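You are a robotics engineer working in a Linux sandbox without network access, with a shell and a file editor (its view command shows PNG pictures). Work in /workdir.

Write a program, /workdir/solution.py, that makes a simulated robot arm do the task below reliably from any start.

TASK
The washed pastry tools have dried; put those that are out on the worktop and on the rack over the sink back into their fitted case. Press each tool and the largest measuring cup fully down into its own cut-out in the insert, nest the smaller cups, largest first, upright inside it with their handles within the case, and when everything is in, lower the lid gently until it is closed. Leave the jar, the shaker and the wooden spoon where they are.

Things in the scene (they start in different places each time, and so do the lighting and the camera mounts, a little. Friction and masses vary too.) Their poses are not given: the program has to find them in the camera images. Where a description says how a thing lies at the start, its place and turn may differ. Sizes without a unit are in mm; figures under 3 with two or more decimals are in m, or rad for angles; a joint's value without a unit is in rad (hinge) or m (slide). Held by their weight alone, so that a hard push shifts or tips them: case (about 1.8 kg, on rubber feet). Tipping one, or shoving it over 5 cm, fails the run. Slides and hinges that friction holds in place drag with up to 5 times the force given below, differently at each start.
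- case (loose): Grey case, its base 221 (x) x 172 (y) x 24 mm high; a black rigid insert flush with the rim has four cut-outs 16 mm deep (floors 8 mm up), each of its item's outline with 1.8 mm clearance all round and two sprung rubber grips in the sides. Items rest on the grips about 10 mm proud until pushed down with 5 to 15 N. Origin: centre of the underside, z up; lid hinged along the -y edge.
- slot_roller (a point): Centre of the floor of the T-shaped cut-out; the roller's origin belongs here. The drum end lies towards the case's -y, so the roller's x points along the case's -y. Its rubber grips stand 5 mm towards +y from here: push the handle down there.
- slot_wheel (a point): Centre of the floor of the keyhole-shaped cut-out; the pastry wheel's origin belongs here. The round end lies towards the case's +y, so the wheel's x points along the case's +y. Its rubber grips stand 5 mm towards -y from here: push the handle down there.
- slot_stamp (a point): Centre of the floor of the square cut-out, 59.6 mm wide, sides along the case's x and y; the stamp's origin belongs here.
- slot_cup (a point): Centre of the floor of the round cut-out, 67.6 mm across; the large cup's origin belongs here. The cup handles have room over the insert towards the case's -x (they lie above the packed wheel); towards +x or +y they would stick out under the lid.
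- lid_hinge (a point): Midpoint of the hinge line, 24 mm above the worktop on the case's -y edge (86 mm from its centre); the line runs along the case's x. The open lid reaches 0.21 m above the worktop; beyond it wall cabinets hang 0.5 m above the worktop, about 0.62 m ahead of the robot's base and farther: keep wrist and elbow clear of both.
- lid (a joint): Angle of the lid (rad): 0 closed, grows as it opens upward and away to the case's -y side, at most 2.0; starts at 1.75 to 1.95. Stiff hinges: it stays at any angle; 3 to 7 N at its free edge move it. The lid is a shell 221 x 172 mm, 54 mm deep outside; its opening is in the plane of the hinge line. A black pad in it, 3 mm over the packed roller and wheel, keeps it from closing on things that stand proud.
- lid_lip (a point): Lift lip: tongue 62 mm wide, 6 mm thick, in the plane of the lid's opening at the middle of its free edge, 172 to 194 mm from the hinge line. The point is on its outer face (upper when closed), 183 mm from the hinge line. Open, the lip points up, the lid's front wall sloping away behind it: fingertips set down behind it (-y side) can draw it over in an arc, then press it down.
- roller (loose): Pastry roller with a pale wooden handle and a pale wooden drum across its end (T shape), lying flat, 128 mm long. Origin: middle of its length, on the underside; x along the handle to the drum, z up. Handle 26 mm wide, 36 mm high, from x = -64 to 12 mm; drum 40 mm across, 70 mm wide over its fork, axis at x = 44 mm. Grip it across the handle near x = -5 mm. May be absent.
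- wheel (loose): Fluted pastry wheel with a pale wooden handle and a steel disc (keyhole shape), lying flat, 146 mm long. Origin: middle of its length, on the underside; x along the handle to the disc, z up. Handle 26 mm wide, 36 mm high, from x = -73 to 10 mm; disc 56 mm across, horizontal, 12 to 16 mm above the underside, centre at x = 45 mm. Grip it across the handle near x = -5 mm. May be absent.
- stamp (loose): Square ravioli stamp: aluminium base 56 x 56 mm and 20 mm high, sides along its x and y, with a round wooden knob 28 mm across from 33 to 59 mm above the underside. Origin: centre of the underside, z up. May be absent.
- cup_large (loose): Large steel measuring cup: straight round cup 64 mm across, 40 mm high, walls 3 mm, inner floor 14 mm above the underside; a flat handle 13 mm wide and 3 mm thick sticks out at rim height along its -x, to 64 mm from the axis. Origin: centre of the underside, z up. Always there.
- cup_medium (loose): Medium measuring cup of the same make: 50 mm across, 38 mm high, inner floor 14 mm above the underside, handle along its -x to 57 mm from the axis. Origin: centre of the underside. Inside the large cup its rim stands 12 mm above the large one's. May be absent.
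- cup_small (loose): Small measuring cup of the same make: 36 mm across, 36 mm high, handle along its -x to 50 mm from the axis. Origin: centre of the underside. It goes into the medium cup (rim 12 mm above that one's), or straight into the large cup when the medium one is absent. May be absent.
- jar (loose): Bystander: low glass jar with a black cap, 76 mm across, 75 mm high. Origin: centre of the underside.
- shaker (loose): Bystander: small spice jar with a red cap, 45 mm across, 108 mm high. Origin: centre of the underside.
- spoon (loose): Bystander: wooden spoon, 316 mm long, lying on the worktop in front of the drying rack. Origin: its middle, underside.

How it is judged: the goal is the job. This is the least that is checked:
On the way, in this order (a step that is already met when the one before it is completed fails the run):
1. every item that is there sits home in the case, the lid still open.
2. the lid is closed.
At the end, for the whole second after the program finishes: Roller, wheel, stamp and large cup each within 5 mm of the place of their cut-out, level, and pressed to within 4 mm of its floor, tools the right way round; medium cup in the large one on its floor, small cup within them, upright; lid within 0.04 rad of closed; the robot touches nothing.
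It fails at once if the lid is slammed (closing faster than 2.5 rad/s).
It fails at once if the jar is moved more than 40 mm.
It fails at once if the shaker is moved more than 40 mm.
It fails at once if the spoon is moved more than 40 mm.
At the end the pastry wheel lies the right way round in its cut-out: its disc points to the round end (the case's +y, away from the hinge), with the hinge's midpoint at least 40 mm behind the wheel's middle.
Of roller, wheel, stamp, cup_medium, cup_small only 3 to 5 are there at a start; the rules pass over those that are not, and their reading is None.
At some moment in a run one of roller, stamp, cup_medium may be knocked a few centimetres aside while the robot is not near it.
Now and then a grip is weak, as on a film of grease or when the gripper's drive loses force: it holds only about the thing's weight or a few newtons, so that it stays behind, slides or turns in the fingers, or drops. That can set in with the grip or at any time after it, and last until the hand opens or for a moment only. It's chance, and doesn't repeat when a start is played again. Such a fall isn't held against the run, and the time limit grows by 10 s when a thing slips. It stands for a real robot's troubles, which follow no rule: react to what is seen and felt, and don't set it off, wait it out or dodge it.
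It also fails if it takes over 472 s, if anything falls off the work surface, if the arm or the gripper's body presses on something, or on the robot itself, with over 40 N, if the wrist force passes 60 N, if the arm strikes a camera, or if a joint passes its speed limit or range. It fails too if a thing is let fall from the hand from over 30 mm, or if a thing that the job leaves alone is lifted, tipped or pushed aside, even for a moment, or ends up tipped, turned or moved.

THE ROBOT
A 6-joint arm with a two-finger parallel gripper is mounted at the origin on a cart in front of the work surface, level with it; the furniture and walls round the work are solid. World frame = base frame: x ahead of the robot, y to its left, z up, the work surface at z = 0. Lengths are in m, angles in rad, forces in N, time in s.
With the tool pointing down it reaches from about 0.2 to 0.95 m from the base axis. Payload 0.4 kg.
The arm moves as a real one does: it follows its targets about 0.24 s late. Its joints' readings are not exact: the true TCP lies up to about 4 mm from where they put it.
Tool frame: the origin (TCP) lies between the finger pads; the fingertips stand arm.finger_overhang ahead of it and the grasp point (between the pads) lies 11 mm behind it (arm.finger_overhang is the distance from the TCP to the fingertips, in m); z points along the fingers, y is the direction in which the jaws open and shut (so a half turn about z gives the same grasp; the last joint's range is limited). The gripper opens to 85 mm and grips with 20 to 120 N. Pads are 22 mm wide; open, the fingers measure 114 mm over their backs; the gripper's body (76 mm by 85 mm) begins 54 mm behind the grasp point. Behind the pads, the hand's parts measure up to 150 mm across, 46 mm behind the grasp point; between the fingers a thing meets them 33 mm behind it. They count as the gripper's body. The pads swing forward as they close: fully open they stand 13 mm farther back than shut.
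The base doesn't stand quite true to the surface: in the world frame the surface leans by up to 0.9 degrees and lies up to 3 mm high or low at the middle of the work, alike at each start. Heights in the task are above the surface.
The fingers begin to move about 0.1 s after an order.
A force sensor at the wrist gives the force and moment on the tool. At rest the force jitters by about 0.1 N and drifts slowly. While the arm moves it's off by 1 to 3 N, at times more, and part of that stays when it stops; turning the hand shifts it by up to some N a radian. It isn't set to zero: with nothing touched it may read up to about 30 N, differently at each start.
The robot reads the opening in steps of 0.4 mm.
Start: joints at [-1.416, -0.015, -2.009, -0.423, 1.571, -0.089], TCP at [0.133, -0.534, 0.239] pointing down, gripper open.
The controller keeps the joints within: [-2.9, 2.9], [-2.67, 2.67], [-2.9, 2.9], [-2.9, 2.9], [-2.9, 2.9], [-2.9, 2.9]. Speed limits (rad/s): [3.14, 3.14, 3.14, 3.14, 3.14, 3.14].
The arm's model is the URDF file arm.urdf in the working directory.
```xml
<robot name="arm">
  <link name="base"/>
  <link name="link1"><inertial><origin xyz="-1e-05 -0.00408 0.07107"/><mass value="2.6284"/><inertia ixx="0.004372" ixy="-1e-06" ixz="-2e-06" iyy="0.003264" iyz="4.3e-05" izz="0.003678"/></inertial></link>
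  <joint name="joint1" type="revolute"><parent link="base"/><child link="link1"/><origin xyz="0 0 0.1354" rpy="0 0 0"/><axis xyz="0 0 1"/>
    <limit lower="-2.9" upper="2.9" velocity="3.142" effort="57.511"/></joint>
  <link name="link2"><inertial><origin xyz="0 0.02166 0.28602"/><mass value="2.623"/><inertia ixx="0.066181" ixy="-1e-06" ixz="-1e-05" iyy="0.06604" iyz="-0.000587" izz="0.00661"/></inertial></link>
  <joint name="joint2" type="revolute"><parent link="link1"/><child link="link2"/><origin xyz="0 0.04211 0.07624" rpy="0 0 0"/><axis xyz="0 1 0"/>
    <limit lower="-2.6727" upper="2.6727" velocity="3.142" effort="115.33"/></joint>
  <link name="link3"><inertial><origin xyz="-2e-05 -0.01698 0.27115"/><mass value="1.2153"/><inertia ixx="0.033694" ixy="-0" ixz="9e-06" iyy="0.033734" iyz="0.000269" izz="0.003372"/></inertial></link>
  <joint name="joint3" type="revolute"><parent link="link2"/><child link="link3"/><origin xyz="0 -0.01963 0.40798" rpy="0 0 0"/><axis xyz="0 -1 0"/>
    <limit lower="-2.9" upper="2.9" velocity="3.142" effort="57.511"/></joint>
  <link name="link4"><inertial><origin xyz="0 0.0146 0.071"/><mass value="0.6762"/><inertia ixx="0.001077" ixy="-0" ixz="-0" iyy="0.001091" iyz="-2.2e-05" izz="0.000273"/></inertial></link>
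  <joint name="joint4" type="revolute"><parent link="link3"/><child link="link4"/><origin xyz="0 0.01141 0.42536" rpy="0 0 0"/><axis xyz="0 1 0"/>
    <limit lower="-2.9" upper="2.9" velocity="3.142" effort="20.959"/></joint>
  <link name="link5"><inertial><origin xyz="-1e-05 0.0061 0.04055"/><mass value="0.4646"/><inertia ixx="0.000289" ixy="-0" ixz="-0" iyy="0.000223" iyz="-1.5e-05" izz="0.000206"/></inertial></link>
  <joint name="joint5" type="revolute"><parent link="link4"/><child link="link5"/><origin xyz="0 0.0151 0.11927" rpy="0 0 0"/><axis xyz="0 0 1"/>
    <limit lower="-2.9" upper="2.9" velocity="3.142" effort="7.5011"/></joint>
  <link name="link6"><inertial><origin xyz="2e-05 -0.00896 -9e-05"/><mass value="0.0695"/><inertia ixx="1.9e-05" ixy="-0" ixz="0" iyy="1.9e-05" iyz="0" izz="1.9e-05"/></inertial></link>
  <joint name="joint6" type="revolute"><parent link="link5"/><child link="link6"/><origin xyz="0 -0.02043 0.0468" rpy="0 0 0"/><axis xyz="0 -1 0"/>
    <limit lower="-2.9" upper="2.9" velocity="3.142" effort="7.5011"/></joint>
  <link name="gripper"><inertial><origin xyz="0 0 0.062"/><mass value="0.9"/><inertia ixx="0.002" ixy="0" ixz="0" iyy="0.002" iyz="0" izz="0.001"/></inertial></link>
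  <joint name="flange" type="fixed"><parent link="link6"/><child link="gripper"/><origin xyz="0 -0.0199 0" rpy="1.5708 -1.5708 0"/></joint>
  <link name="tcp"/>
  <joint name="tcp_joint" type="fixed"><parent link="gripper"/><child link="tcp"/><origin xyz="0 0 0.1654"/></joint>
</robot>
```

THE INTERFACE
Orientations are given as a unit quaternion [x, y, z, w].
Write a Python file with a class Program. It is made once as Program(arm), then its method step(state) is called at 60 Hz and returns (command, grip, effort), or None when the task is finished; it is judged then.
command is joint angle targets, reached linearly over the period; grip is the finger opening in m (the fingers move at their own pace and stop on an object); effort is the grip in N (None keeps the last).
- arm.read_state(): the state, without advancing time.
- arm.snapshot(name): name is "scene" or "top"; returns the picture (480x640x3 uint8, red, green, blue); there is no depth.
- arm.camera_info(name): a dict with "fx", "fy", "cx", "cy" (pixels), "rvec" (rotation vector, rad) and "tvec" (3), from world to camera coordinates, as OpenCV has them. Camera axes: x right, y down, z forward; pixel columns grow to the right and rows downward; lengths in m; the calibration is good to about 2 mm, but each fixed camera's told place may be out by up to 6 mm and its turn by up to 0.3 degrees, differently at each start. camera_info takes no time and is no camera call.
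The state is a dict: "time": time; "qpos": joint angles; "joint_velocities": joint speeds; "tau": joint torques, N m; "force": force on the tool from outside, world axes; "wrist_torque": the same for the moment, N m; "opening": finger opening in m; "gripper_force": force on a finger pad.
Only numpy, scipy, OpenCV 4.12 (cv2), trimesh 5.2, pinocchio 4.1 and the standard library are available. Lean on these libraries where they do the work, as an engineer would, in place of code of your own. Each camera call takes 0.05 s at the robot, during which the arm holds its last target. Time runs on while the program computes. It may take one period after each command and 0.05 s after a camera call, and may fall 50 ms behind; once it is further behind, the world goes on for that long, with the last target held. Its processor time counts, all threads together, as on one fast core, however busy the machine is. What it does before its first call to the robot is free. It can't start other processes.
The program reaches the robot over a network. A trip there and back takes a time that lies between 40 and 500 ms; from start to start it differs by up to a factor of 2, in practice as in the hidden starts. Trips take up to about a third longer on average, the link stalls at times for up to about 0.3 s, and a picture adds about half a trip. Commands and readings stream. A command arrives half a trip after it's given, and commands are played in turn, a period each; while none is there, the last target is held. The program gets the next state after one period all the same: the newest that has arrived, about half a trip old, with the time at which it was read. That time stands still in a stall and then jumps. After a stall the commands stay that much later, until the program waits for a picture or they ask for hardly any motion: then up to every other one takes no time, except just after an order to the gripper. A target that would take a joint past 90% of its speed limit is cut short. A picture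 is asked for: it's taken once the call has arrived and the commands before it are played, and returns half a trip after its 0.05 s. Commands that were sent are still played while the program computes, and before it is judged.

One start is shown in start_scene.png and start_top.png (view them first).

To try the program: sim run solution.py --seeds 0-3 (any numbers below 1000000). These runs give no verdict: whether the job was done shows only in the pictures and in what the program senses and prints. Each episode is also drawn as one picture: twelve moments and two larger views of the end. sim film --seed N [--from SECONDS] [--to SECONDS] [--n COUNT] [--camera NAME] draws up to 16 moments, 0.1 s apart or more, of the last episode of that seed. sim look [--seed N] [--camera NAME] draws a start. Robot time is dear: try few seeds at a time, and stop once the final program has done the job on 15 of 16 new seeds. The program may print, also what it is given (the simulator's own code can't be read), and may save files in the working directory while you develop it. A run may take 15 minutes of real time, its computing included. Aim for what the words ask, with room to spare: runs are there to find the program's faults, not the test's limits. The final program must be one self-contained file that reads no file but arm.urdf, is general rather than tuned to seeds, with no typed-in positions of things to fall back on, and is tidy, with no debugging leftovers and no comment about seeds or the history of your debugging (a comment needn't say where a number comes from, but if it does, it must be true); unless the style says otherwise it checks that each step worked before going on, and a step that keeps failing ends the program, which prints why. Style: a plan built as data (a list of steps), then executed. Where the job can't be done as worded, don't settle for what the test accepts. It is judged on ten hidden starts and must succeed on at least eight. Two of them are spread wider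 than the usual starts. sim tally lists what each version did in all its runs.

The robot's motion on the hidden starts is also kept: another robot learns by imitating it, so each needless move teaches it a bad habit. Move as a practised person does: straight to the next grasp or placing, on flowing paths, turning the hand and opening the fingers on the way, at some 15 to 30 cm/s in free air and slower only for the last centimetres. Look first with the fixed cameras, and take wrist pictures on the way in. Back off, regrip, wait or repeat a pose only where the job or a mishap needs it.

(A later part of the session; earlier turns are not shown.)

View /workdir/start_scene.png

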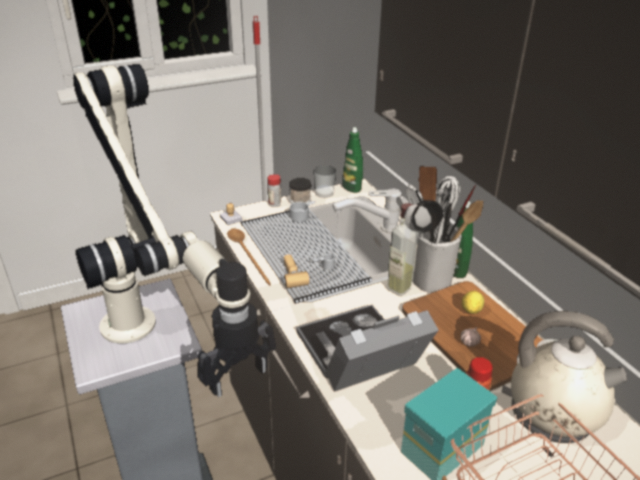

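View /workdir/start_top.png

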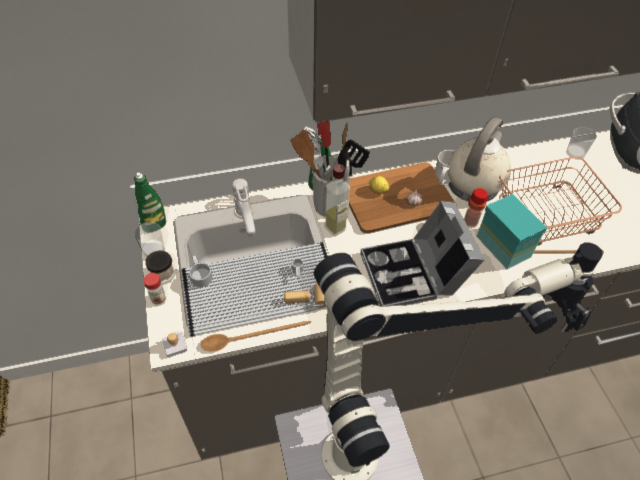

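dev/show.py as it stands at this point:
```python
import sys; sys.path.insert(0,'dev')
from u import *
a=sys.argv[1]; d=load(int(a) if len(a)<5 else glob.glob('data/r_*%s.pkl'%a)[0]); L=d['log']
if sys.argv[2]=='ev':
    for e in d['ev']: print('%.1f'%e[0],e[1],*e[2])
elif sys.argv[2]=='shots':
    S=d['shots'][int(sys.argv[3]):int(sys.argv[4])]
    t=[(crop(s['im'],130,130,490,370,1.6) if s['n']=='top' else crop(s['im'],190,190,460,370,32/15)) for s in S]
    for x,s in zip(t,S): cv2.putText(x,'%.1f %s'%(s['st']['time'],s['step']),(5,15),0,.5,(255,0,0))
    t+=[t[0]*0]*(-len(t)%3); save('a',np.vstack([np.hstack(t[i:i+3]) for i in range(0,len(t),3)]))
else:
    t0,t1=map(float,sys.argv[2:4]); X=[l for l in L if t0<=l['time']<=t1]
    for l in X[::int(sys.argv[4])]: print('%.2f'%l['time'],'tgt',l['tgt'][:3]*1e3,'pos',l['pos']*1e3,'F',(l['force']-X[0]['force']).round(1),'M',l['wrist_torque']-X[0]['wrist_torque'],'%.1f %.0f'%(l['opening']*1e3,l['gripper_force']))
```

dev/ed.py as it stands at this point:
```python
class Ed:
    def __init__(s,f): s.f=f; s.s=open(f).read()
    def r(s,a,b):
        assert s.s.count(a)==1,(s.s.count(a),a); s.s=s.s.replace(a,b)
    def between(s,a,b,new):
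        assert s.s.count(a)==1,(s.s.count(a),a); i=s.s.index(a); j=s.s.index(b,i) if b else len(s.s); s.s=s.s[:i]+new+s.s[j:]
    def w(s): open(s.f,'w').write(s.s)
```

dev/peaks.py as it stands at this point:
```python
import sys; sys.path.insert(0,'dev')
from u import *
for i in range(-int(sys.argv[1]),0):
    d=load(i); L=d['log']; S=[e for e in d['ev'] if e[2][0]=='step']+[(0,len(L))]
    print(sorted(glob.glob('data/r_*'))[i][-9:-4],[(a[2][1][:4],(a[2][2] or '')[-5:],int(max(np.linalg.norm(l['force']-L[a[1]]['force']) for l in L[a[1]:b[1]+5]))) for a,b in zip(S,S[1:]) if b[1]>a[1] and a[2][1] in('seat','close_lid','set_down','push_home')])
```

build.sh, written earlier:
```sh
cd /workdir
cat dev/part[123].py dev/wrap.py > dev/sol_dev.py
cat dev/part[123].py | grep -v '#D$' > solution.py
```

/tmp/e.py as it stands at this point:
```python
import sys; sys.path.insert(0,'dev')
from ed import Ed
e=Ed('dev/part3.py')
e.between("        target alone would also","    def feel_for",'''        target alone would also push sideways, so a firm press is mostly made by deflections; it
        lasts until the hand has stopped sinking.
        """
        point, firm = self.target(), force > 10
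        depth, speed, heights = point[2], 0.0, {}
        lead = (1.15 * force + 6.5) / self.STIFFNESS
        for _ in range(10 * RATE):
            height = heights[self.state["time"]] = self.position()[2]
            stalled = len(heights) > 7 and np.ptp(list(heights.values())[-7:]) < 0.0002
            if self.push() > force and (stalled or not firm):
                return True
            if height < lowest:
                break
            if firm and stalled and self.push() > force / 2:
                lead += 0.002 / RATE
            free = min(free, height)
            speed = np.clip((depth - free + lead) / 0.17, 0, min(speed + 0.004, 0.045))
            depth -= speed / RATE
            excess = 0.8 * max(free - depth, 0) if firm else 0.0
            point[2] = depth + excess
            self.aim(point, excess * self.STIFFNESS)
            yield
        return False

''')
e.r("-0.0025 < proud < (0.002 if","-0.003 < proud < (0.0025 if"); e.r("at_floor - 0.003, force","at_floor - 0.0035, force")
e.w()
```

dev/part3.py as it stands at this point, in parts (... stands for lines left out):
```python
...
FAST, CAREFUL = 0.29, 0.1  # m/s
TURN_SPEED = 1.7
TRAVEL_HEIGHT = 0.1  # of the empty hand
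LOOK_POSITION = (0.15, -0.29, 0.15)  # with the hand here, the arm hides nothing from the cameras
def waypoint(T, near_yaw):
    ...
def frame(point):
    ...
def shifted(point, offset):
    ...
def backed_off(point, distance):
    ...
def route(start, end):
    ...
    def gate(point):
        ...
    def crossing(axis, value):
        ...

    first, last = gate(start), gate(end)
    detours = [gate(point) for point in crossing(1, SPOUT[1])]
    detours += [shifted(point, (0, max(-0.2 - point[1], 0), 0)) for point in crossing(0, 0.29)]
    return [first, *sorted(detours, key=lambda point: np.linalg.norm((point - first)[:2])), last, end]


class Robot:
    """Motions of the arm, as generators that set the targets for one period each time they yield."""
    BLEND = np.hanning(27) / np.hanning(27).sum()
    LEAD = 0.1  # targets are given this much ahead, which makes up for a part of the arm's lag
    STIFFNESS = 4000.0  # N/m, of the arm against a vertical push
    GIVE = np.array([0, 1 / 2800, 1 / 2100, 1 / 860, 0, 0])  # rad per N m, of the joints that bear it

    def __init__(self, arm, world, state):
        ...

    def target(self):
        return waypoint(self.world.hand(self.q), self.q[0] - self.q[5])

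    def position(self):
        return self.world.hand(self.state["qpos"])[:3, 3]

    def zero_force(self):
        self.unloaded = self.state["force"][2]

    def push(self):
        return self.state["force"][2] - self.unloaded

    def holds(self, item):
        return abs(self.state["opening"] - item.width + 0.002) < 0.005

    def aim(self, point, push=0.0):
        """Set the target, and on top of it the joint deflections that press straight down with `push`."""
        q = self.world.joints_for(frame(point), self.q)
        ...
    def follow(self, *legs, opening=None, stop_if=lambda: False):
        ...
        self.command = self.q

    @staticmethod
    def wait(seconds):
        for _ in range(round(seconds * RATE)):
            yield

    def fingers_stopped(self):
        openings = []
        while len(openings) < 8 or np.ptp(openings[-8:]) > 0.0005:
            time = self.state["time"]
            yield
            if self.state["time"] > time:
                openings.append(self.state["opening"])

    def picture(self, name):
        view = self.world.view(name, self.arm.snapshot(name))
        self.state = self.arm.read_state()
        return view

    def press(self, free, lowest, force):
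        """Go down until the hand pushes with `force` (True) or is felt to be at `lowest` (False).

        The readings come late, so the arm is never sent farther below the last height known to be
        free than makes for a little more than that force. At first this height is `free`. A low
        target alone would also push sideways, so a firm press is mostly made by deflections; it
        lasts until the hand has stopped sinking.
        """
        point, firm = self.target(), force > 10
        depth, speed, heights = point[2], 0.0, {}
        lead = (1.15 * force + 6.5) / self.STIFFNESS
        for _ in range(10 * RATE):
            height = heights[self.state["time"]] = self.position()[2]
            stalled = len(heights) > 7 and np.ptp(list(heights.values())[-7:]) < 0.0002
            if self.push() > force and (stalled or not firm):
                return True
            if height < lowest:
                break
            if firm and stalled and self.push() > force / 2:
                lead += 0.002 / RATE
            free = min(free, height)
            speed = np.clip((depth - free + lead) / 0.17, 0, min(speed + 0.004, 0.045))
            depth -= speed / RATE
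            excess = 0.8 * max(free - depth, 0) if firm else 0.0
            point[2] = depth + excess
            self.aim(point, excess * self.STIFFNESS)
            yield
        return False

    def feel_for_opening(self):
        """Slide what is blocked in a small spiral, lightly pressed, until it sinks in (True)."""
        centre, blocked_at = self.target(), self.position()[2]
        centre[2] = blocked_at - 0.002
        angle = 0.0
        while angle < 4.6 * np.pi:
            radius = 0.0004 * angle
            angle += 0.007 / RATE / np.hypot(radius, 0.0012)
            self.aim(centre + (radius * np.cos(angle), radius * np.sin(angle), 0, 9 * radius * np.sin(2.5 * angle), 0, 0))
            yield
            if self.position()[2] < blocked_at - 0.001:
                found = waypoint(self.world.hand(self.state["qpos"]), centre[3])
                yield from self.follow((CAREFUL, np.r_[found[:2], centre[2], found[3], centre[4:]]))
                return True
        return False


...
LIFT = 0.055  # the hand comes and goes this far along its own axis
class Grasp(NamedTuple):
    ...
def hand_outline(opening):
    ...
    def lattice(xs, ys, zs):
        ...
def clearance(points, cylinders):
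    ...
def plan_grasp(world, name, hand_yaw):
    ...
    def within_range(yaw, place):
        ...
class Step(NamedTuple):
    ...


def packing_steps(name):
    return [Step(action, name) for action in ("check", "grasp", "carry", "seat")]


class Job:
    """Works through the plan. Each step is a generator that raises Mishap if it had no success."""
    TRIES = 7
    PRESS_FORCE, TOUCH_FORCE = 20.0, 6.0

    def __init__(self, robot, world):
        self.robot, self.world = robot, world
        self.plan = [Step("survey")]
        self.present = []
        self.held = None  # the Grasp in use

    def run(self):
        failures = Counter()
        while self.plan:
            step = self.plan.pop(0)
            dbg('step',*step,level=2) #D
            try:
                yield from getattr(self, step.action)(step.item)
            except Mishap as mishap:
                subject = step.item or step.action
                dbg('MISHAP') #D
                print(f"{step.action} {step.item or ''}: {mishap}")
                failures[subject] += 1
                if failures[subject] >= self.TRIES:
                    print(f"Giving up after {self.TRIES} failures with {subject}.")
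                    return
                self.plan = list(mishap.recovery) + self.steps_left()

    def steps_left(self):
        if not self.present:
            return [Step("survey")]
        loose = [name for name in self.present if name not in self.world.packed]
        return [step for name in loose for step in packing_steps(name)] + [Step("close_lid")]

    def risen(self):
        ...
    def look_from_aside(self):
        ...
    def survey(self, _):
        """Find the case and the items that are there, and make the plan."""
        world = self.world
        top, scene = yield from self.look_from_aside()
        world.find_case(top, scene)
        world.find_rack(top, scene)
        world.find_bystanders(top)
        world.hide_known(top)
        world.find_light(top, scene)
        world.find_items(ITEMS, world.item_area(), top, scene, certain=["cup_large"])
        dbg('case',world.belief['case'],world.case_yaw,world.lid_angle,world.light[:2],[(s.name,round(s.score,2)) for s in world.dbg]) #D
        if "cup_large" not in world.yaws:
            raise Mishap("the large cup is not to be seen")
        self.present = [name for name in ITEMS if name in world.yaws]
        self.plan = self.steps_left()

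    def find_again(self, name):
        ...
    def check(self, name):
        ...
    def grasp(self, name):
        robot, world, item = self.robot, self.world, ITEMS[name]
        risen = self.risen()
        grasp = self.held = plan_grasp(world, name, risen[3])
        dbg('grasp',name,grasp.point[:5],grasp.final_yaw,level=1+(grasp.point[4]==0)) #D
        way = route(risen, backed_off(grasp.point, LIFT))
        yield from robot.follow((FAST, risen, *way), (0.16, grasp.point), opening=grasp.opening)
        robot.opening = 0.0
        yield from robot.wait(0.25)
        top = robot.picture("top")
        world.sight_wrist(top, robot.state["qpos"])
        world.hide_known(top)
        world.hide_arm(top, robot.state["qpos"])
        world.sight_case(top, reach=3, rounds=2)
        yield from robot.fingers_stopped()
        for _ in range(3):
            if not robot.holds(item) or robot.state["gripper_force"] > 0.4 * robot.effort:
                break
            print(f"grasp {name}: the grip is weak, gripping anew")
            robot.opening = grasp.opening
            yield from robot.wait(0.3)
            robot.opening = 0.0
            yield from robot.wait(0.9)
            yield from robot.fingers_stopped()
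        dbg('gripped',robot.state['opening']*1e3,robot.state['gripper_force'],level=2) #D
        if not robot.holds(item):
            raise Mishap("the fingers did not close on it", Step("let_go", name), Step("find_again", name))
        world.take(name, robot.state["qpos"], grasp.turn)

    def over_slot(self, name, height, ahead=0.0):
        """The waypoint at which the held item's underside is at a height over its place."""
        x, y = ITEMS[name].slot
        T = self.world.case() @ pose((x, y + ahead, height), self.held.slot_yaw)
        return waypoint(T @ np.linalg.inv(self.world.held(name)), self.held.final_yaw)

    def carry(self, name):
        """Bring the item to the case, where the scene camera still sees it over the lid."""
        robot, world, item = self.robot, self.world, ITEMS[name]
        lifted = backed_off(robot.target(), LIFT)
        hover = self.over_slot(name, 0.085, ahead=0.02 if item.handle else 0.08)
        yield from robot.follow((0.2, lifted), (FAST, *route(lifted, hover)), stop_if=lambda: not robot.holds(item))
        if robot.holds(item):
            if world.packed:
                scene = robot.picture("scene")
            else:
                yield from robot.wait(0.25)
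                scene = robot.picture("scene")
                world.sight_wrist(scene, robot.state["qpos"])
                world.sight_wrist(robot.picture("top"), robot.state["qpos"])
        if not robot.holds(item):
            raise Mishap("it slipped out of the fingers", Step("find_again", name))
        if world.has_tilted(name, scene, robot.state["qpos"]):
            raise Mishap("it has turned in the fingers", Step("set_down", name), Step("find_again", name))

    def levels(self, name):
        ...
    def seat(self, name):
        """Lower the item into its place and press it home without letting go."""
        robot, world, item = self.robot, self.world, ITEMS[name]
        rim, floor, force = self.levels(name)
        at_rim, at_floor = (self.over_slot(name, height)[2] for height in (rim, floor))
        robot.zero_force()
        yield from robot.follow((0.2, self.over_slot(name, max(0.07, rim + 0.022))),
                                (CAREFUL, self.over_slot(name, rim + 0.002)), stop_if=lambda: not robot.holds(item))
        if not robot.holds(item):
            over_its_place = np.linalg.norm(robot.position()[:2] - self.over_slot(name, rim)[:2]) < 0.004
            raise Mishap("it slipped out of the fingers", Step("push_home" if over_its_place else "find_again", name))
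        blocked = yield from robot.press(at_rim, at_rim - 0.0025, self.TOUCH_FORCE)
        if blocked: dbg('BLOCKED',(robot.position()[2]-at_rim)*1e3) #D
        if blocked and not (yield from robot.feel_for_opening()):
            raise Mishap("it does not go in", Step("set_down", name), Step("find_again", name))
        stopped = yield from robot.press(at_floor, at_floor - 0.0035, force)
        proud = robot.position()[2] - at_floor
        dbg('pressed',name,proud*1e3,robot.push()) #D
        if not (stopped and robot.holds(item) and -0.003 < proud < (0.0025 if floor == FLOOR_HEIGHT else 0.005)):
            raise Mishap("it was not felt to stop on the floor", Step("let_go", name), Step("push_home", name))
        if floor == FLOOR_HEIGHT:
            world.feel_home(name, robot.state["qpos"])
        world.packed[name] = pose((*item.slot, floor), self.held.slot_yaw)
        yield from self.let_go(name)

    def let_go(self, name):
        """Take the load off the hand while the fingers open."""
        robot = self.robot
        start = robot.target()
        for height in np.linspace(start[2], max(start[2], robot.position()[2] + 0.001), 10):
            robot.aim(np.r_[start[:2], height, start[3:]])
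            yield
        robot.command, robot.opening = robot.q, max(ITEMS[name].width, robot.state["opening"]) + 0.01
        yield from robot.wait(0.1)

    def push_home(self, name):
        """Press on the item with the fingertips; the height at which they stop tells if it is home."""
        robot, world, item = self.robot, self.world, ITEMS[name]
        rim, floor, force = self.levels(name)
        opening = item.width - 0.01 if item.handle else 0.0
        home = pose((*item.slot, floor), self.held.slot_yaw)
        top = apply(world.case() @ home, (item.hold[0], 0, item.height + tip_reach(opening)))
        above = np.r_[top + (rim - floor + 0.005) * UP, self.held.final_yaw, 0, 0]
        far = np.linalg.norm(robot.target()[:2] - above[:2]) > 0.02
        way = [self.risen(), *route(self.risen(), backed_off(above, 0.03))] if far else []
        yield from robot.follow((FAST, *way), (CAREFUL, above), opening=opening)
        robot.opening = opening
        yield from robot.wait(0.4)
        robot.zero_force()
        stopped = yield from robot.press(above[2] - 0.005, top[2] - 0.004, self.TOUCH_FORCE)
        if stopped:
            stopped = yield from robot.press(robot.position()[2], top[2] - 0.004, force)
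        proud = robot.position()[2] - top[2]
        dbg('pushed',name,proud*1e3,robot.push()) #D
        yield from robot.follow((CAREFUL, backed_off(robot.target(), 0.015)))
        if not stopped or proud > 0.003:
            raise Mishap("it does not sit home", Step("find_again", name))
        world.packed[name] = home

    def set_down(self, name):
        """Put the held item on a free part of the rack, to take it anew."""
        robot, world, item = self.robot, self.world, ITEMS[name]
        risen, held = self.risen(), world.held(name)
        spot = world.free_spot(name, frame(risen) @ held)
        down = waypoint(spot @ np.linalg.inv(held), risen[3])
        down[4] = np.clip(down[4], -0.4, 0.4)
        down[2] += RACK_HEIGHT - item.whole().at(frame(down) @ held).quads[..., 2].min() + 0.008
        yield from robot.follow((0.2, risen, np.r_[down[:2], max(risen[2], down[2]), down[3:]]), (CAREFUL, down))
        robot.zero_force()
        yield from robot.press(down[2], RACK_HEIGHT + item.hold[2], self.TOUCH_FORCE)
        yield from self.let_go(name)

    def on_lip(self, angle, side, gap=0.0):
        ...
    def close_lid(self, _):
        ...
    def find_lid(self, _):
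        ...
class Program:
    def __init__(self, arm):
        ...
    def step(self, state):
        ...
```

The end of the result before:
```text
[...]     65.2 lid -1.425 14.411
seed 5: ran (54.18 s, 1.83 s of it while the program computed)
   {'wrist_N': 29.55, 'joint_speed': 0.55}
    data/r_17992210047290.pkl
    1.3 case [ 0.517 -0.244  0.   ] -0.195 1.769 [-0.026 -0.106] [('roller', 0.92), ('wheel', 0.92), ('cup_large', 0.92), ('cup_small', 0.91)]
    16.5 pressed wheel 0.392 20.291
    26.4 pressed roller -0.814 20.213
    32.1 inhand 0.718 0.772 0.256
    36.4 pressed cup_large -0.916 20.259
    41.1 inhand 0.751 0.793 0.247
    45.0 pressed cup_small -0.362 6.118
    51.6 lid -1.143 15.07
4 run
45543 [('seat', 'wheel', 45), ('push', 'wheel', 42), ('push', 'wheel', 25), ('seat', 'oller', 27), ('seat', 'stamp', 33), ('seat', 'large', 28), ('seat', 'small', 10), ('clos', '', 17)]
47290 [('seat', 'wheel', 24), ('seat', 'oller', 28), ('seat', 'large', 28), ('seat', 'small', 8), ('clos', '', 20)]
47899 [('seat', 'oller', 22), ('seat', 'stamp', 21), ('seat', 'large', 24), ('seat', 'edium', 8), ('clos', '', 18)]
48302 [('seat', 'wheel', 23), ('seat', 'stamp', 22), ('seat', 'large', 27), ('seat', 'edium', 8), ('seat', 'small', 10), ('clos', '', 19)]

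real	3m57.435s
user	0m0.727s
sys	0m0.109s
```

```bash
cd /workdir; python3 dev/show.py 45543 ev | head -22;  python3 dev/show.py 45543 13.3 21 7; python3 dev/show.py 47899 ev | grep -e still -e measured -e held; python3 dev/show.py 45543 shots 2 11
```

View /workdir/pics/a.png

```text
0.0 0 step survey None
1.4 94 wrist top 0.868760496377945 [-0.24 -1.74]
1.4 94 wrist scene 0.9190488755702972 [-2.36 -0.97]
1.4 94 case 0.9356236159801483 [ 0.75 -0.07] 0.03238841589907837
1.4 94 measured roller [511.5  171.37  15.05] [(0.93, 4.647), (0.92, 4.649)]
1.4 94 measured stamp [416.03 402.13   0.02] [(0.94, 0.318), (0.93, 0.296)]
1.4 94 measured wheel [515.79  -2.7   15.01] [(0.92, 4.016), (0.82, 4.041)]
1.4 94 measured cup_large [609.88 204.17  14.99] [(0.95, 5.913), (0.88, 5.933)]
1.4 94 measured cup_small [588.42  -6.32  14.76] [(0.83, 2.489), (0.9, 2.494)]
1.4 94 case [ 0.51 -0.32  0.  ] -0.2676115841009217 1.8683831725899518 [0.11 0.56] [('roller', 0.93), ('stamp', 0.94), ('wheel', 0.88), ('cup_large', 0.83), ('cup_small', 0.86), ('cup_medium', 0.53)]
1.4 94 step check wheel
1.4 94 step grasp wheel
1.4 94 grasp wheel [ 0.52  0.    0.04 -2.26  0.  ] 1.3031847426939747
6.6 254 wrist top 0.7112841606140137 [ 0.16 -0.74]
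6.6 254 case 0.9386699199676514 [-0.11 -0.05] 0.0008247757552460322
7.2 262 gripped 24.339 72.12066650390625
7.2 262 held [ 0.95  0.   -9.61] [ 0.95 -2.37 -9.61]
7.2 262 step carry wheel
10.6 461 wrist scene 0.8874746561050415 [-0.41  0.56]
10.6 461 wrist top 0.9303935766220093 [-0.08 -0.01]
10.6 461 inhand 0.7983033359050751 0.800212174654007 0.052289540881526694
10.6 461 step seat wheel
13.31 tgt [ 506.49 -322.19   50.13] pos [ 506.8  -322.52   54.55] F [0. 0. 0.] M [0. 0. 0.] 23.9 73
13.43 tgt [ 506.49 -322.19   49.83] pos [ 506.55 -322.33   52.41] F [-0.1 -0.7 -0.1] M [-0.    0.01 -0.02] 23.9 73
13.54 tgt [ 506.49 -322.19   49.02] pos [ 506.56 -322.32   51.26] F [-0.2 -0.3  0.3] M [-0.01 -0.02 -0.03] 23.9 73
13.66 tgt [ 506.49 -322.19   48.28] pos [ 506.77 -322.32   50.79] F [ 0.4 -0.3  0.4] M [-0.01 -0.03 -0.02] 23.9 73
13.78 tgt [ 506.49 -322.19   47.37] pos [ 506.86 -322.35   50.52] F [ 0.5 -0.3  0.8] M [ 0.01 -0.03 -0.01] 23.9 73
13.89 tgt [ 506.49 -322.19   43.64] pos [ 506.98 -322.39   50.13] F [-0.4 -0.   2.7] M [ 0.09  0.1  -0.01] 23.9 74
14.01 tgt [ 506.49 -322.19   38.39] pos [ 507.06 -322.51   49.74] F [-2.1  0.8  5.5] M [ 0.29  0.39 -0.  ] 23.9 74
14.12 tgt [ 506.49 -322.19   36.52] pos [ 507.21 -322.62   49.44] F [-4.4  2.5  9.6] M [0.61 0.91 0.01] 23.9 75
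14.24 tgt [ 506.49 -322.19   36.09] pos [ 507.43 -322.91   47.58] F [-3.5  2.1  9.2] M [ 0.51  0.66 -0.02] 23.9 75
14.36 tgt [ 506.49 -322.19   35.87] pos [ 507.58 -323.73   44.34] F [-10.3   2.2  18.1] M [1.13 1.63 0.13] 23.9 76
14.47 tgt [ 506.49 -322.19   35.77] pos [ 507.58 -324.52   42.15] F [-14.7   3.5  24.3] M [ 1.63  2.29 -0.01] 23.9 77
14.59 tgt [ 506.49 -322.19   35.72] pos [ 507.7  -324.57   41.77] F [-20.5   9.1  36.4] M [ 2.6   3.49 -0.03] 23.9 78
14.71 tgt [ 506.49 -322.19   38.8 ] pos [ 507.7  -324.57   41.67] F [-20.3   9.4  38.3] M [ 2.61  3.48 -0.02] 23.9 78
14.82 tgt [ 506.49 -322.19   42.67] pos [ 507.69 -324.55   41.67] F [-19.5   8.5  37.9] M [ 2.5   3.3  -0.02] 23.9 78
14.94 tgt [ 506.49 -322.19   42.7 ] pos [ 507.68 -324.53   41.66] F [-18.9   8.1  37.7] M [ 2.43  3.2  -0.01] 23.9 78
15.06 tgt [ 506.5  -322.16   44.46] pos [ 507.68 -324.52   41.67] F [-18.3   7.6  37.3] M [ 2.3   3.05 -0.  ] 23.9 78
15.18 tgt [ 506.53 -322.04   51.55] pos [ 506.48 -324.18   42.06] F [-5.9 -2.3 12.6] M [0.09 0.59 0.16] 23.9 75
15.29 tgt [ 506.58 -321.86   62.36] pos [ 506.78 -320.64   40.61] F [ 0.1 -0.6  2.2] M [-0.   -0.02 -0.02] 35.9 0
15.41 tgt [ 506.62 -321.72   70.42] pos [ 506.21 -319.99   40.32] F [ 0.1 -0.4  1.4] M [ 0.01  0.03 -0.03] 35.9 0
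15.53 tgt [ 506.63 -321.68   72.93] pos [ 504.76 -321.01   44.4 ] F [-0.3 -0.9  0.8] M [ 0.01 -0.01 -0.03] 35.9 0
15.64 tgt [ 506.63 -321.68   73.04] pos [ 504.85 -321.14   53.7 ] F [-0.  -0.5  1.6] M [ 0.02  0.01 -0.02] 35.9 0
15.76 tgt [ 506.63 -321.68   73.04] pos [ 505.67 -322.18   64.47] F [0.1 0.5 2.2] M [ 0.01  0.01 -0.02] 35.9 0
15.88 tgt [ 506.63 -321.68   73.04] pos [ 506.21 -322.28   70.5 ] F [-0.1 -0.2  1.9] M [ 0.02  0.01 -0.03] 35.9 0
15.99 tgt [ 506.63 -321.68   73.04] pos [ 506.25 -321.95   72.14] F [-0.2 -0.5  1.6] M [ 0.    0.01 -0.03] 35.9 0
16.11 tgt [ 506.63 -321.68   72.04] pos [ 506.29 -321.73   72.51] F [-0.4 -0.4  1.6] M [ 0.01 -0.01 -0.03] 23.9 0
16.23 tgt [ 506.63 -321.68   68.63] pos [ 506.41 -321.66   72.7 ] F [-0.1 -0.5  1.6] M [ 0.01  0.01 -0.01] 6.4 0
16.34 tgt [ 506.63 -321.68   66.6 ] pos [ 506.51 -321.64   72.84] F [-0.  -0.5  1.5] M [ 0.02  0.01 -0.04] 0.0 0
16.46 tgt [ 506.63 -321.68   65.62] pos [ 506.55 -321.62   72.87] F [-0.1 -0.3  1.2] M [ 0.01  0.03 -0.03] 0.0 0
16.57 tgt [ 506.63 -321.68   65.14] pos [ 507.12 -322.05   72.52] F [-0.1 -0.5  1.6] M [ 0.03  0.   -0.01] 0.0 0
16.69 tgt [ 506.63 -321.68   64.91] pos [ 507.56 -322.37   70.34] F [-0.2 -0.5  1.2] M [ 0.01  0.   -0.02] 0.0 0
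16.81 tgt [ 506.63 -321.68   64.79] pos [ 507.8  -322.54   68.52] F [-0.  -0.7  1.4] M [ 0.03  0.02 -0.02] 0.0 0
16.93 tgt [ 506.63 -321.68   64.53] pos [ 507.68 -322.47   67.15] F [-0.3 -0.6  1.9] M [ 0.01  0.   -0.02] 0.0 0
17.04 tgt [ 506.63 -321.68   63.75] pos [ 507.24 -322.13   65.99] F [ 0.  -0.4  1.3] M [ 0.02  0.01 -0.02] 0.0 0
17.16 tgt [ 506.63 -321.68   62.94] pos [ 506.95 -321.91   65.32] F [-0.3 -0.4  1.5] M [ 0.02  0.02 -0.02] 0.0 0
17.27 tgt [ 506.63 -321.68   62.32] pos [ 506.81 -321.8    64.93] F [-0.  -0.3  1.4] M [ 0.01  0.01 -0.02] 0.0 0
17.39 tgt [ 506.63 -321.68   61.75] pos [ 506.73 -321.73   64.28] F [-0.1 -0.3  1.5] M [ 0.01  0.   -0.03] 0.0 0
17.51 tgt [ 506.63 -321.68   61.06] pos [ 506.66 -321.7    63.46] F [ 0.1 -0.5  1.1] M [ 0.02  0.01 -0.03] 0.0 0
17.62 tgt [ 506.63 -321.68   60.32] pos [ 506.63 -321.67   62.71] F [ 0.1 -0.6  1.6] M [ 0.02  0.01 -0.  ] 0.0 0
17.74 tgt [ 506.63 -321.68   59.64] pos [ 506.65 -321.67   62.13] F [ 0.1 -0.7  1.4] M [ 0.02  0.01 -0.03] 0.0 0
17.86 tgt [ 506.63 -321.68   59.  ] pos [ 506.64 -321.66   61.5 ] F [-0.2 -0.3  1.7] M [ 0.02  0.   -0.02] 0.0 0
17.98 tgt [ 506.63 -321.68   58.33] pos [ 506.64 -321.69   60.8 ] F [-0.2 -0.4  1.7] M [ 0.02  0.01 -0.03] 0.0 0
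18.09 tgt [ 506.63 -321.68   57.64] pos [ 506.63 -321.67   60.09] F [ 0.1 -0.4  1.6] M [ 0.02 -0.01 -0.03] 0.0 0
18.21 tgt [ 506.63 -321.68   56.96] pos [ 506.63 -321.68   59.43] F [ 0.1 -0.4  1.7] M [-0.    0.01 -0.01] 0.0 0
18.32 tgt [ 506.63 -321.68   56.29] pos [ 506.63 -321.66   58.76] F [ 0.1 -0.2  1.9] M [ 0.01 -0.   -0.03] 0.0 0
18.44 tgt [ 506.63 -321.68   55.62] pos [ 506.64 -321.66   58.08] F [-0.  -0.1  1.9] M [-0.02  0.01 -0.03] 0.0 0
18.56 tgt [ 506.63 -321.68   54.94] pos [ 506.63 -321.65   57.37] F [-0.1 -0.1  1.4] M [ 0.01  0.02 -0.01] 0.0 0
18.68 tgt [ 506.63 -321.68   54.26] pos [ 506.64 -321.66   56.73] F [ 0.1 -0.6  1.6] M [ 0.01 -0.   -0.02] 0.0 0
18.79 tgt [ 506.63 -321.68   53.58] pos [ 506.65 -321.65   56.06] F [ 0.  -0.1  1.7] M [ 0.01 -0.   -0.02] 0.0 0
18.91 tgt [ 506.63 -321.68   52.91] pos [ 506.65 -321.66   55.38] F [ 0.1 -0.2  1.4] M [ 0.04  0.01 -0.04] 0.0 0
19.02 tgt [ 506.63 -321.68   52.24] pos [ 506.64 -321.66   54.69] F [-0.2 -0.2  1.4] M [ 0.02  0.01 -0.02] 0.0 0
19.14 tgt [ 506.63 -321.68   51.56] pos [ 506.64 -321.67   54.02] F [-0.1 -0.4  1.4] M [ 0.01  0.01 -0.04] 0.0 0
19.26 tgt [ 506.63 -321.68   50.92] pos [ 506.76 -321.73   53.57] F [-1.1  0.3  3.6] M [ 0.14  0.17 -0.01] -0.0 1
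19.38 tgt [ 506.63 -321.68   50.52] pos [ 507.06 -321.82   53.44] F [-2.4  1.6  6.4] M [0.37 0.47 0.  ] -0.0 3
19.49 tgt [ 506.63 -321.68   52.58] pos [ 507.37 -321.9    53.37] F [-3.9  2.1  9.2] M [ 0.5   0.71 -0.01] -0.0 4
19.61 tgt [ 506.63 -321.68   52.17] pos [ 507.65 -322.05   53.31] F [-5.2  2.8 11.8] M [0.64 0.95 0.01] -0.0 5
19.73 tgt [ 506.63 -321.68   51.95] pos [ 507.86 -322.13   53.28] F [-6.4  3.5 13.9] M [0.82 1.21 0.02] -0.0 6
19.84 tgt [ 506.63 -321.68   51.82] pos [ 507.85 -322.12   53.26] F [-5.8  3.1 14.2] M [0.72 1.08 0.02] -0.0 6
19.96 tgt [ 506.63 -321.68   51.7 ] pos [ 507.81 -322.08   53.22] F [-4.5  2.7 14.1] M [0.59 0.86 0.03] -0.0 6
20.07 tgt [ 506.63 -321.68   51.59] pos [ 507.77 -322.02   53.17] F [-4.1  2.2 15.5] M [0.51 0.78 0.03] -0.0 7
20.19 tgt [ 506.63 -321.68   51.47] pos [ 507.79 -322.02   53.1 ] F [-4.7  2.7 17.8] M [0.6  0.89 0.01] -0.0 8
20.31 tgt [ 506.63 -321.68   51.39] pos [ 507.81 -322.05   53.08] F [-5.2  2.9 19.7] M [0.67 0.99 0.03] -0.0 9
20.43 tgt [ 506.63 -321.68   51.3 ] pos [ 507.84 -322.04   53.03] F [-5.6  3.2 20.8] M [0.69 1.04 0.05] -0.0 10
20.54 tgt [ 506.63 -321.68   51.19] pos [ 507.87 -322.02   52.96] F [-5.4  3.1 21.3] M [0.72 1.03 0.03] -0.0 10
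20.66 tgt [ 506.63 -321.68   51.74] pos [ 507.88 -322.03   52.92] F [-5.7  3.2 22.4] M [0.71 1.07 0.04] -0.0 11
20.77 tgt [ 506.63 -321.68   56.13] pos [ 507.9  -322.04   52.93] F [-6.   3.4 23.4] M [0.74 1.13 0.03] -0.0 11
20.89 tgt [ 506.63 -321.68   63.01] pos [ 507.92 -322.02   52.89] F [-6.2  3.4 24.1] M [0.77 1.14 0.03] -0.0 11
1.4 94 measured roller [572.45  72.46  15.01] [(0.93, 1.132), (0.76, 1.121)]
1.4 94 measured stamp [409.34 413.62  -0.02] [(0.97, 1.326), (0.95, 1.305)]
1.4 94 measured cup_large [482.48 -31.32  15.16] [(0.94, 3.763), (0.96, 3.68)]
1.4 94 measured cup_medium [560.6  240.39  14.97] [(0.92, 4.936), (0.88, 4.892)]
1.4 94 still roller top 0.9289777278900146 0.9296013116836548 [0.06 0.11]
1.4 94 still cup_medium top 0.9170246422290802 0.9218528866767883 [-0.   -0.01]
1.4 94 still stamp top 0.9678303301334381 0.9700730741024017 [-0.04  0.03]
9.2 280 held [ 0.1   0.   -7.77] [ 0.1   1.01 -7.77]
18.4 748 still cup_medium top 0.9185661971569061 0.9218528866767883 [-0.01 -0.  ]
18.4 748 still stamp top 0.9677808284759521 0.9700730741024017 [-0.06  0.03]
23.9 991 held [-1.4   0.   -8.91] [-1.41  1.02 -8.91]
32.7 1476 still cup_medium top 0.9205761551856995 0.9218528866767883 [-0.01  0.02]
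36.7 1632 held [-1.79  0.   -3.77] [-1.79  0.51 -3.77]
43.8 2019 still cup_medium top 0.17077045887708664 0.9218528866767883 [ 0.13 -0.09]
43.8 2019 still cup_medium scene -0.1580604836344719 0.876493901014328 [ 0.03 -0.  ]
43.8 2019 still cup_medium top 0.17077045887708664 0.9218528866767883 [ 0.13 -0.09]
43.8 2019 measured cup_medium [539.18 306.45  15.  ] [(0.91, 4.946), (0.0, 4.922)]
49.5 2233 held [-0.01  0.   -6.5 ] [-0.01 -1.32 -6.5 ]
```

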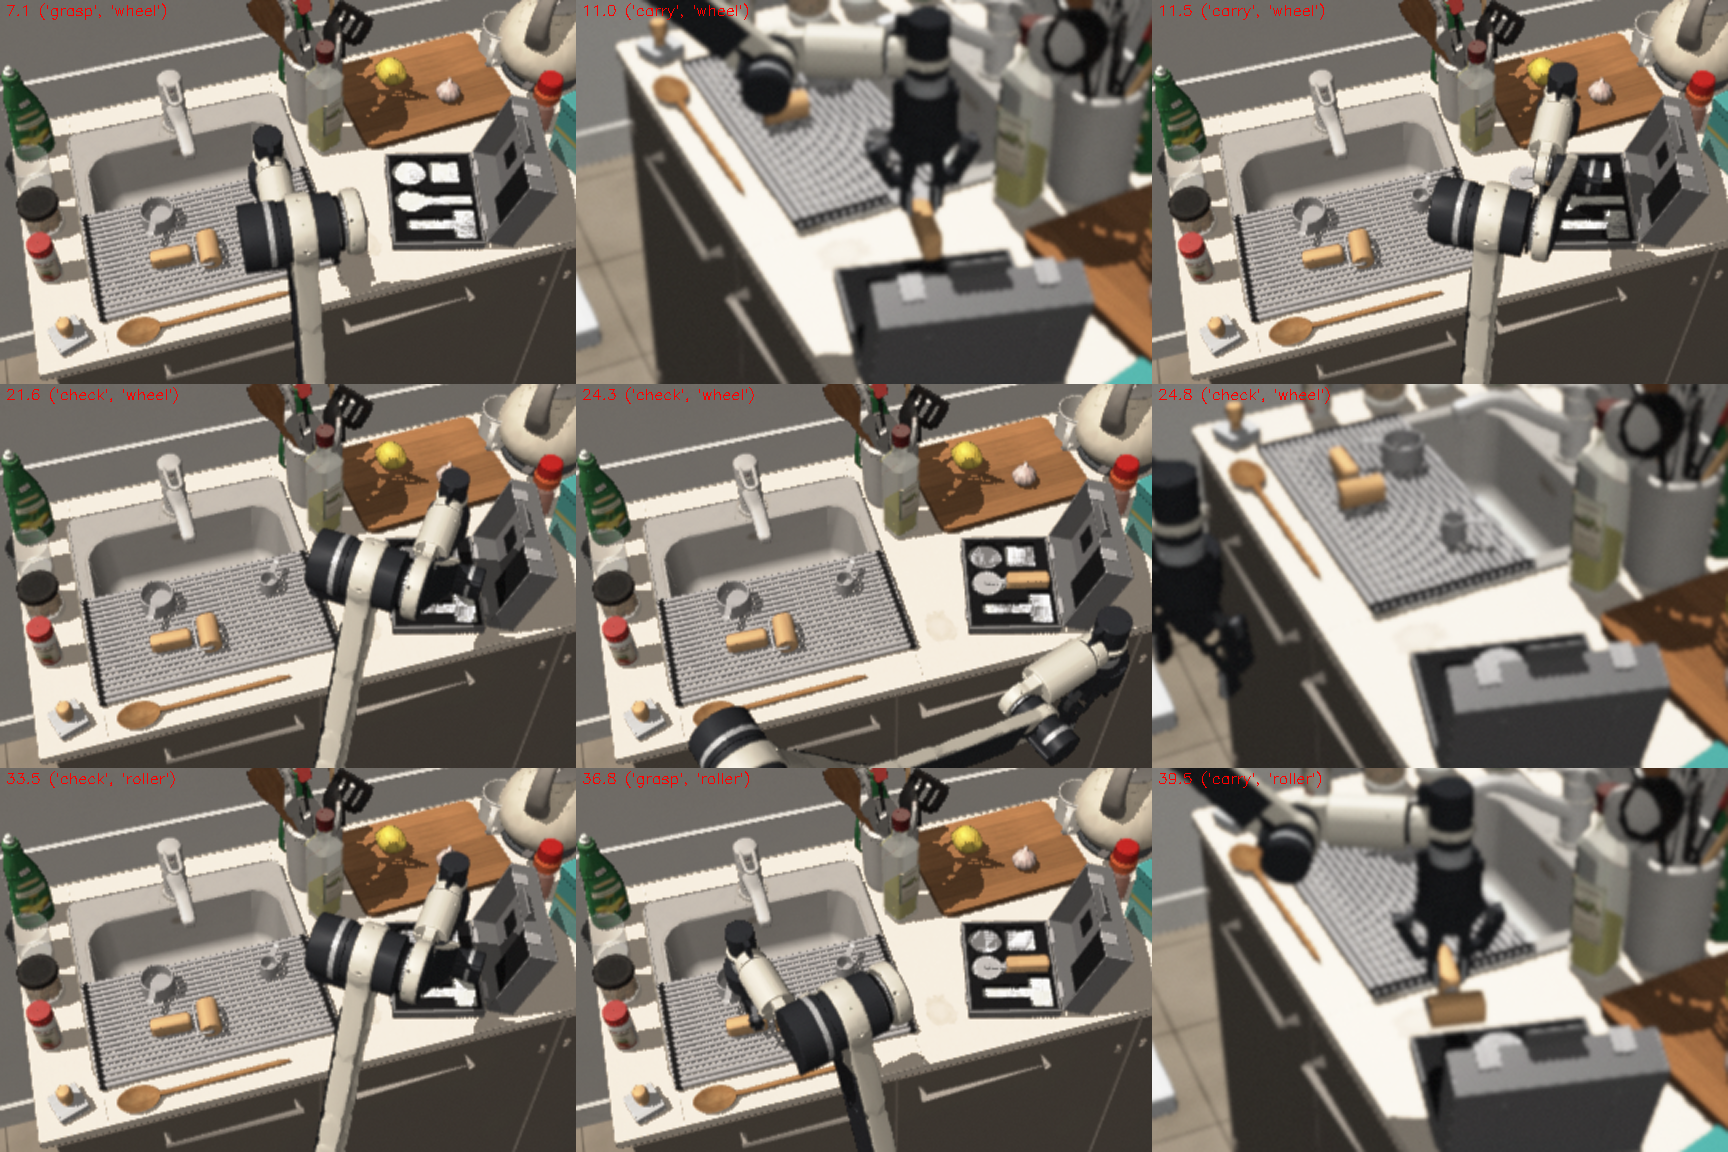

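```bash
cd /workdir; cat > /tmp/e.py <<'E'
import sys; sys.path.insert(0,'dev')
from ed import Ed
e=Ed('dev/part3.py')
e.between("    def zero_force","    def holds",'''    def zero_force(self):
        self.unloaded, self.touched_at = np.array(self.state["force"]), None

    def load(self):
        return self.state["force"] - self.unloaded

''')
e.s=e.s.replace("self.push()","self.load()[2]").replace("robot.push()","robot.load()[2]")
e.between("    def fingers_stopped","    def picture",'''    def fingers_stopped(self, below):
        """Wait until the closing fingers are read to have passed an opening and come to rest."""
        openings = {}
        for _ in range(3 * RATE):
            openings[self.state["time"]] = self.state["opening"]
            if self.state["opening"] < below and at_rest(openings, 0.0005):
                return
            yield

''')
e.r("class Robot:",'''def at_rest(readings, tolerance):
    """Whether the latest of some readings, kept by their time, are all about the same."""
    return len(readings) >= 8 and np.ptp(list(readings.values())[-8:]) < tolerance


class Robot:''')
e.between("        The readings come late","    def feel_for",'''        The readings come late, so the arm is sent only a little below the last height known to be
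        free, which at first is `free`. A firm press builds up once the hand has arrived or is held
        up, and lasts until it has stopped sinking. It is mostly made by joint deflections, as a
        low target alone would also push sideways.
        """
        point, firm = self.target(), force > 10
        depth, speed, lead, heights = point[2], 0.0, 0.0034, {}
        for _ in range(12 * RATE):
            height = heights[self.state["time"]] = self.position()[2]
            push, stalled = self.load()[2], at_rest(heights, 0.0003)
            if push > 4 and self.touched_at is None:
                self.touched_at = height
            if push > force and (stalled or not firm):
                return True
            if height < lowest:
                break
            if firm and (height < free + 0.003 or (stalled and push > 4)):
                lead = min(lead + 0.015 / RATE, (1.3 * force + 8) / self.STIFFNESS)
            free = min(free, height)
            speed = np.clip((depth - free + lead) / 0.15, 0, min(speed + 0.004, 0.045))
            depth -= speed / RATE
            excess = 0.8 * max(free - depth, 0) if firm else 0.0
            point[2] = depth + excess
            self.aim(point, excess * self.STIFFNESS)
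            yield
        return False

''')
e.between("        centre, blocked_at","            radius = 0.0004",'''        centre, blocked_at = self.target(), self.position()[2]
        centre[2] = blocked_at - 0.0015
        yield from self.follow((CAREFUL, centre))
        yield from self.wait(0.4)
        angle = 0.0
        while angle < 4.6 * np.pi and np.hypot(*self.load()[:2]) < 15:
''')
e.r("blocked_at - 0.001:","blocked_at - 0.0007:")
e.r("self.plan = list(mishap.recovery) + self.steps_left()",'self.plan = [*mishap.recovery, Step("make_plan")]')
e.r('self.plan = [Step("survey")]','self.plan = [Step("make_plan")]')
e.r("yield from getattr(self, step.action)(step.item)","yield from getattr(self, step.action)(step.item) or ()")
e.between("    def steps_left","    def risen",'''    def make_plan(self, _):
        """List the steps that are left."""
        if not self.present:
            self.plan = [Step("survey"), Step("make_plan")]
            return
        loose = [name for name in self.present if name not in self.world.packed]
        self.plan = [step for name in loose for step in [Step("check", name), *packing_steps(name)]]
        self.plan.append(Step("close_lid"))

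''')
e.r('("check", "grasp", "carry", "seat")','("grasp", "carry", "seat")')
e.r("        self.plan = self.steps_left()\n",""); e.r("that are there, and make the plan.","that are there.")
e.r("Each step is a generator that raises Mishap if it had no success.","A step yields once per period, and raises Mishap if it fails.")
e.r('''        robot.opening = 0.0
        yield from robot.wait(0.25)
''','''        yield from robot.wait(0.1)
        robot.opening = 0.0
        yield from robot.wait(0.15)
''')
e.r("            yield from robot.wait(0.9)\n","            yield from robot.wait(0.9)\n")
e.s=e.s.replace("robot.fingers_stopped()","robot.fingers_stopped(below=item.width + 0.005)")
e.r('''        lifted = backed_off(robot.target(), LIFT)
''','''        start, yaw = robot.target(), world.yaws.pop(name)
        lifted = backed_off(start, LIFT)
''')
e.between("        if robot.holds(item):\n            if world.packed","        if world.has_tilted",'''        if robot.holds(item):
            scene = yield from self.look_at_hand()
        elif np.linalg.norm(self.lost_at - start[:3]) < item.height - item.hold[2] + 0.014:
            world.yaws[name], robot.opening = yaw, self.held.opening
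            raise Mishap("it stayed behind", *packing_steps(name))
        if not robot.holds(item):
            raise Mishap("it slipped out of the fingers", Step("find_again", name))
''')
e.s=e.s.replace("stop_if=lambda: not robot.holds(item)","stop_if=self.grip_lost")
e.r("    def carry(",'''    def grip_lost(self):
        """Whether the fingers have closed on nothing; notes where the hand was by then."""
        self.lost_at = self.robot.position()
        return not self.robot.holds(ITEMS[self.held.name])

    def look_at_hand(self):
        """A picture of what is held. The first visit also ties the cameras to the arm at the case."""
        robot, world = self.robot, self.world
        if world.packed:
            return robot.picture("scene")
        yield from robot.wait(0.25)
        scene = robot.picture("scene")
        world.sight_wrist(scene, robot.state["qpos"])
        world.sight_wrist(robot.picture("top"), robot.state["qpos"])
        return scene

    def carry(''')
e.r("        self.held = None  # the Grasp in use\n","        self.held = None  # the Grasp in use\n        self.lost_at = None\n")
e.r("np.linalg.norm(robot.position()[:2] - self.over_slot(name, rim)[:2])","np.linalg.norm(self.lost_at[:2] - self.over_slot(name, rim)[:2])")
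e.between("        blocked = yield from","        world.packed[name] = pose(",'''        in_cut_out, free = floor == FLOOR_HEIGHT, at_floor
        check_by_touch = Step("let_go", name), Step("push_home", name)

        blocked = yield from robot.press(at_rim, at_rim - 0.0025, self.TOUCH_FORCE)
        if blocked: dbg('BLOCKED',(robot.position()[2]-at_rim)*1e3) #D
        if blocked and in_cut_out:  # an item that has slid in the fingers meets the rubber grips early
            contact = robot.position()[2]
            blocked = yield from robot.press(contact, contact - 0.003, force)
            free = at_floor if blocked else max(at_floor, contact - 0.008)
        if blocked:
            if not (yield from robot.feel_for_opening()):
                take_anew = Step("set_down", name), Step("find_again", name)
                raise Mishap("it does not go in", *(check_by_touch if in_cut_out else take_anew))
            dbg('FOUND',(robot.target()-self.over_slot(name,rim))*1e3) #D
            robot.touched_at = None

        stopped = yield from robot.press(free, at_floor - 0.0035, force)
        height = robot.position()[2]
        as_expected = abs(height - at_floor) < (0.0025 if in_cut_out else 0.005)
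        through_the_grips = stopped and 0 < height - at_floor < 0.006 and 0.0065 < robot.touched_at - height < 0.0115
        dbg('pressed',name,(height-at_floor)*1e3,robot.load(),robot.touched_at and (robot.touched_at-height)*1e3) #D
        if not (stopped and robot.holds(item) and (as_expected or through_the_grips)):
            raise Mishap("it was not felt to stop on the floor", *check_by_touch)
        if in_cut_out and as_expected:
            world.feel_home(name, robot.state["qpos"])
''')
e.r("PRESS_FORCE, TOUCH_FORCE = 20.0","PRESS_FORCE, TOUCH_FORCE = 19.0")
e.r("risen, held = self.risen(), world.held(name)","risen, held = shifted(self.risen(), 0.01 * UP), world.held(name)")
e.w()
E
python3 /tmp/e.py; sh dev/build.sh; cat dev/sol_dev.py - > dev/sol_inject.py <<'E'

_os=Job.over_slot
def _o(s,name,*a,**k): return shifted(_os(s,name,*a,**k),{'wheel':(0,.004,0),'roller':(-.004,0,0),'stamp':(.009 if 'st' not in _done else 0,0,0),'cup_large':(.002,-.0035,0)}.get(name,(0,0,0)))
Job.over_slot=_o
_done=set(); _ht=World.has_tilted
def _h(s,name,*a):
    if name=='cup_small' and name not in _done: _done.add(name); return True
    return _ht(s,name,*a)
World.has_tilted=_h
_ph=Job.push_home
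def _p(s,n):
    if n=='stamp': _done.add('st')
    return _ph(s,n)
Job.push_home=_p
_cl=Job.close_lid
def _c(s,n):
    if 'lid' not in _done: _done.add('lid'); s.world.lid_angle-=0.45
    return _cl(s,n)
Job.close_lid=_c
_gl=Job.grip_lost
def _g(s):
    if s.held.name=='cup_medium' and 'drop' not in _done and s.robot.target()[1]<0.12: _done.add('drop'); s.robot.opening=0.06
    return _gl(s)
Job.grip_lost=_g
E
(sim run dev/sol_inject.py --seeds 0 > /tmp/inj.txt; cat /tmp/inj.txt; python3 dev/peaks.py 1)
```

```text
seed 0: ran (9.58 s, 1.63 s of it while the program computed)
  peaks (forces smoothed over 0.04 s; joint_speed as a share of its limit): {'wrist_N': 5.47, 'joint_speed': 0.36}
  printed:
    data/r_17992212926298.pkl
    1.4 case [ 0.506 -0.275 -0.   ] -0.296 1.914 [0.057 0.193] [('roller', 0.92), ('wheel', 0.95), ('stamp', 0.94), ('cup_large', 0.93), ('cup_medium', 0.92), ('cup_small', 0.92)]
    Traceback (most recent call last):
      File "/workdir/dev/sol_inject.py", line 1484, in step
        try: r = _P.step(s, st)
                 ~~~~~~~^^^^^^^
      File "/workdir/dev/sol_inject.py", line 1455, in step
        if next(self.job, "finished"):
           ~~~~^^^^^^^^^^^^^^^^^^^^^^
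      File "/workdir/dev/sol_inject.py", line 1146, in run
        yield from getattr(self, step.action)(step.item) or ()
      File "/workdir/dev/sol_inject.py", line 1290, in carry
        start, yaw = robot.target(), world.yaws.pop(name)
                                     ~~~~~~~~~~~~~~^^^^^^
    KeyError: 'wheel'
seed 0 drawn, picture: /workdir/pics/film_48_0.png
1 run
26298 []
```

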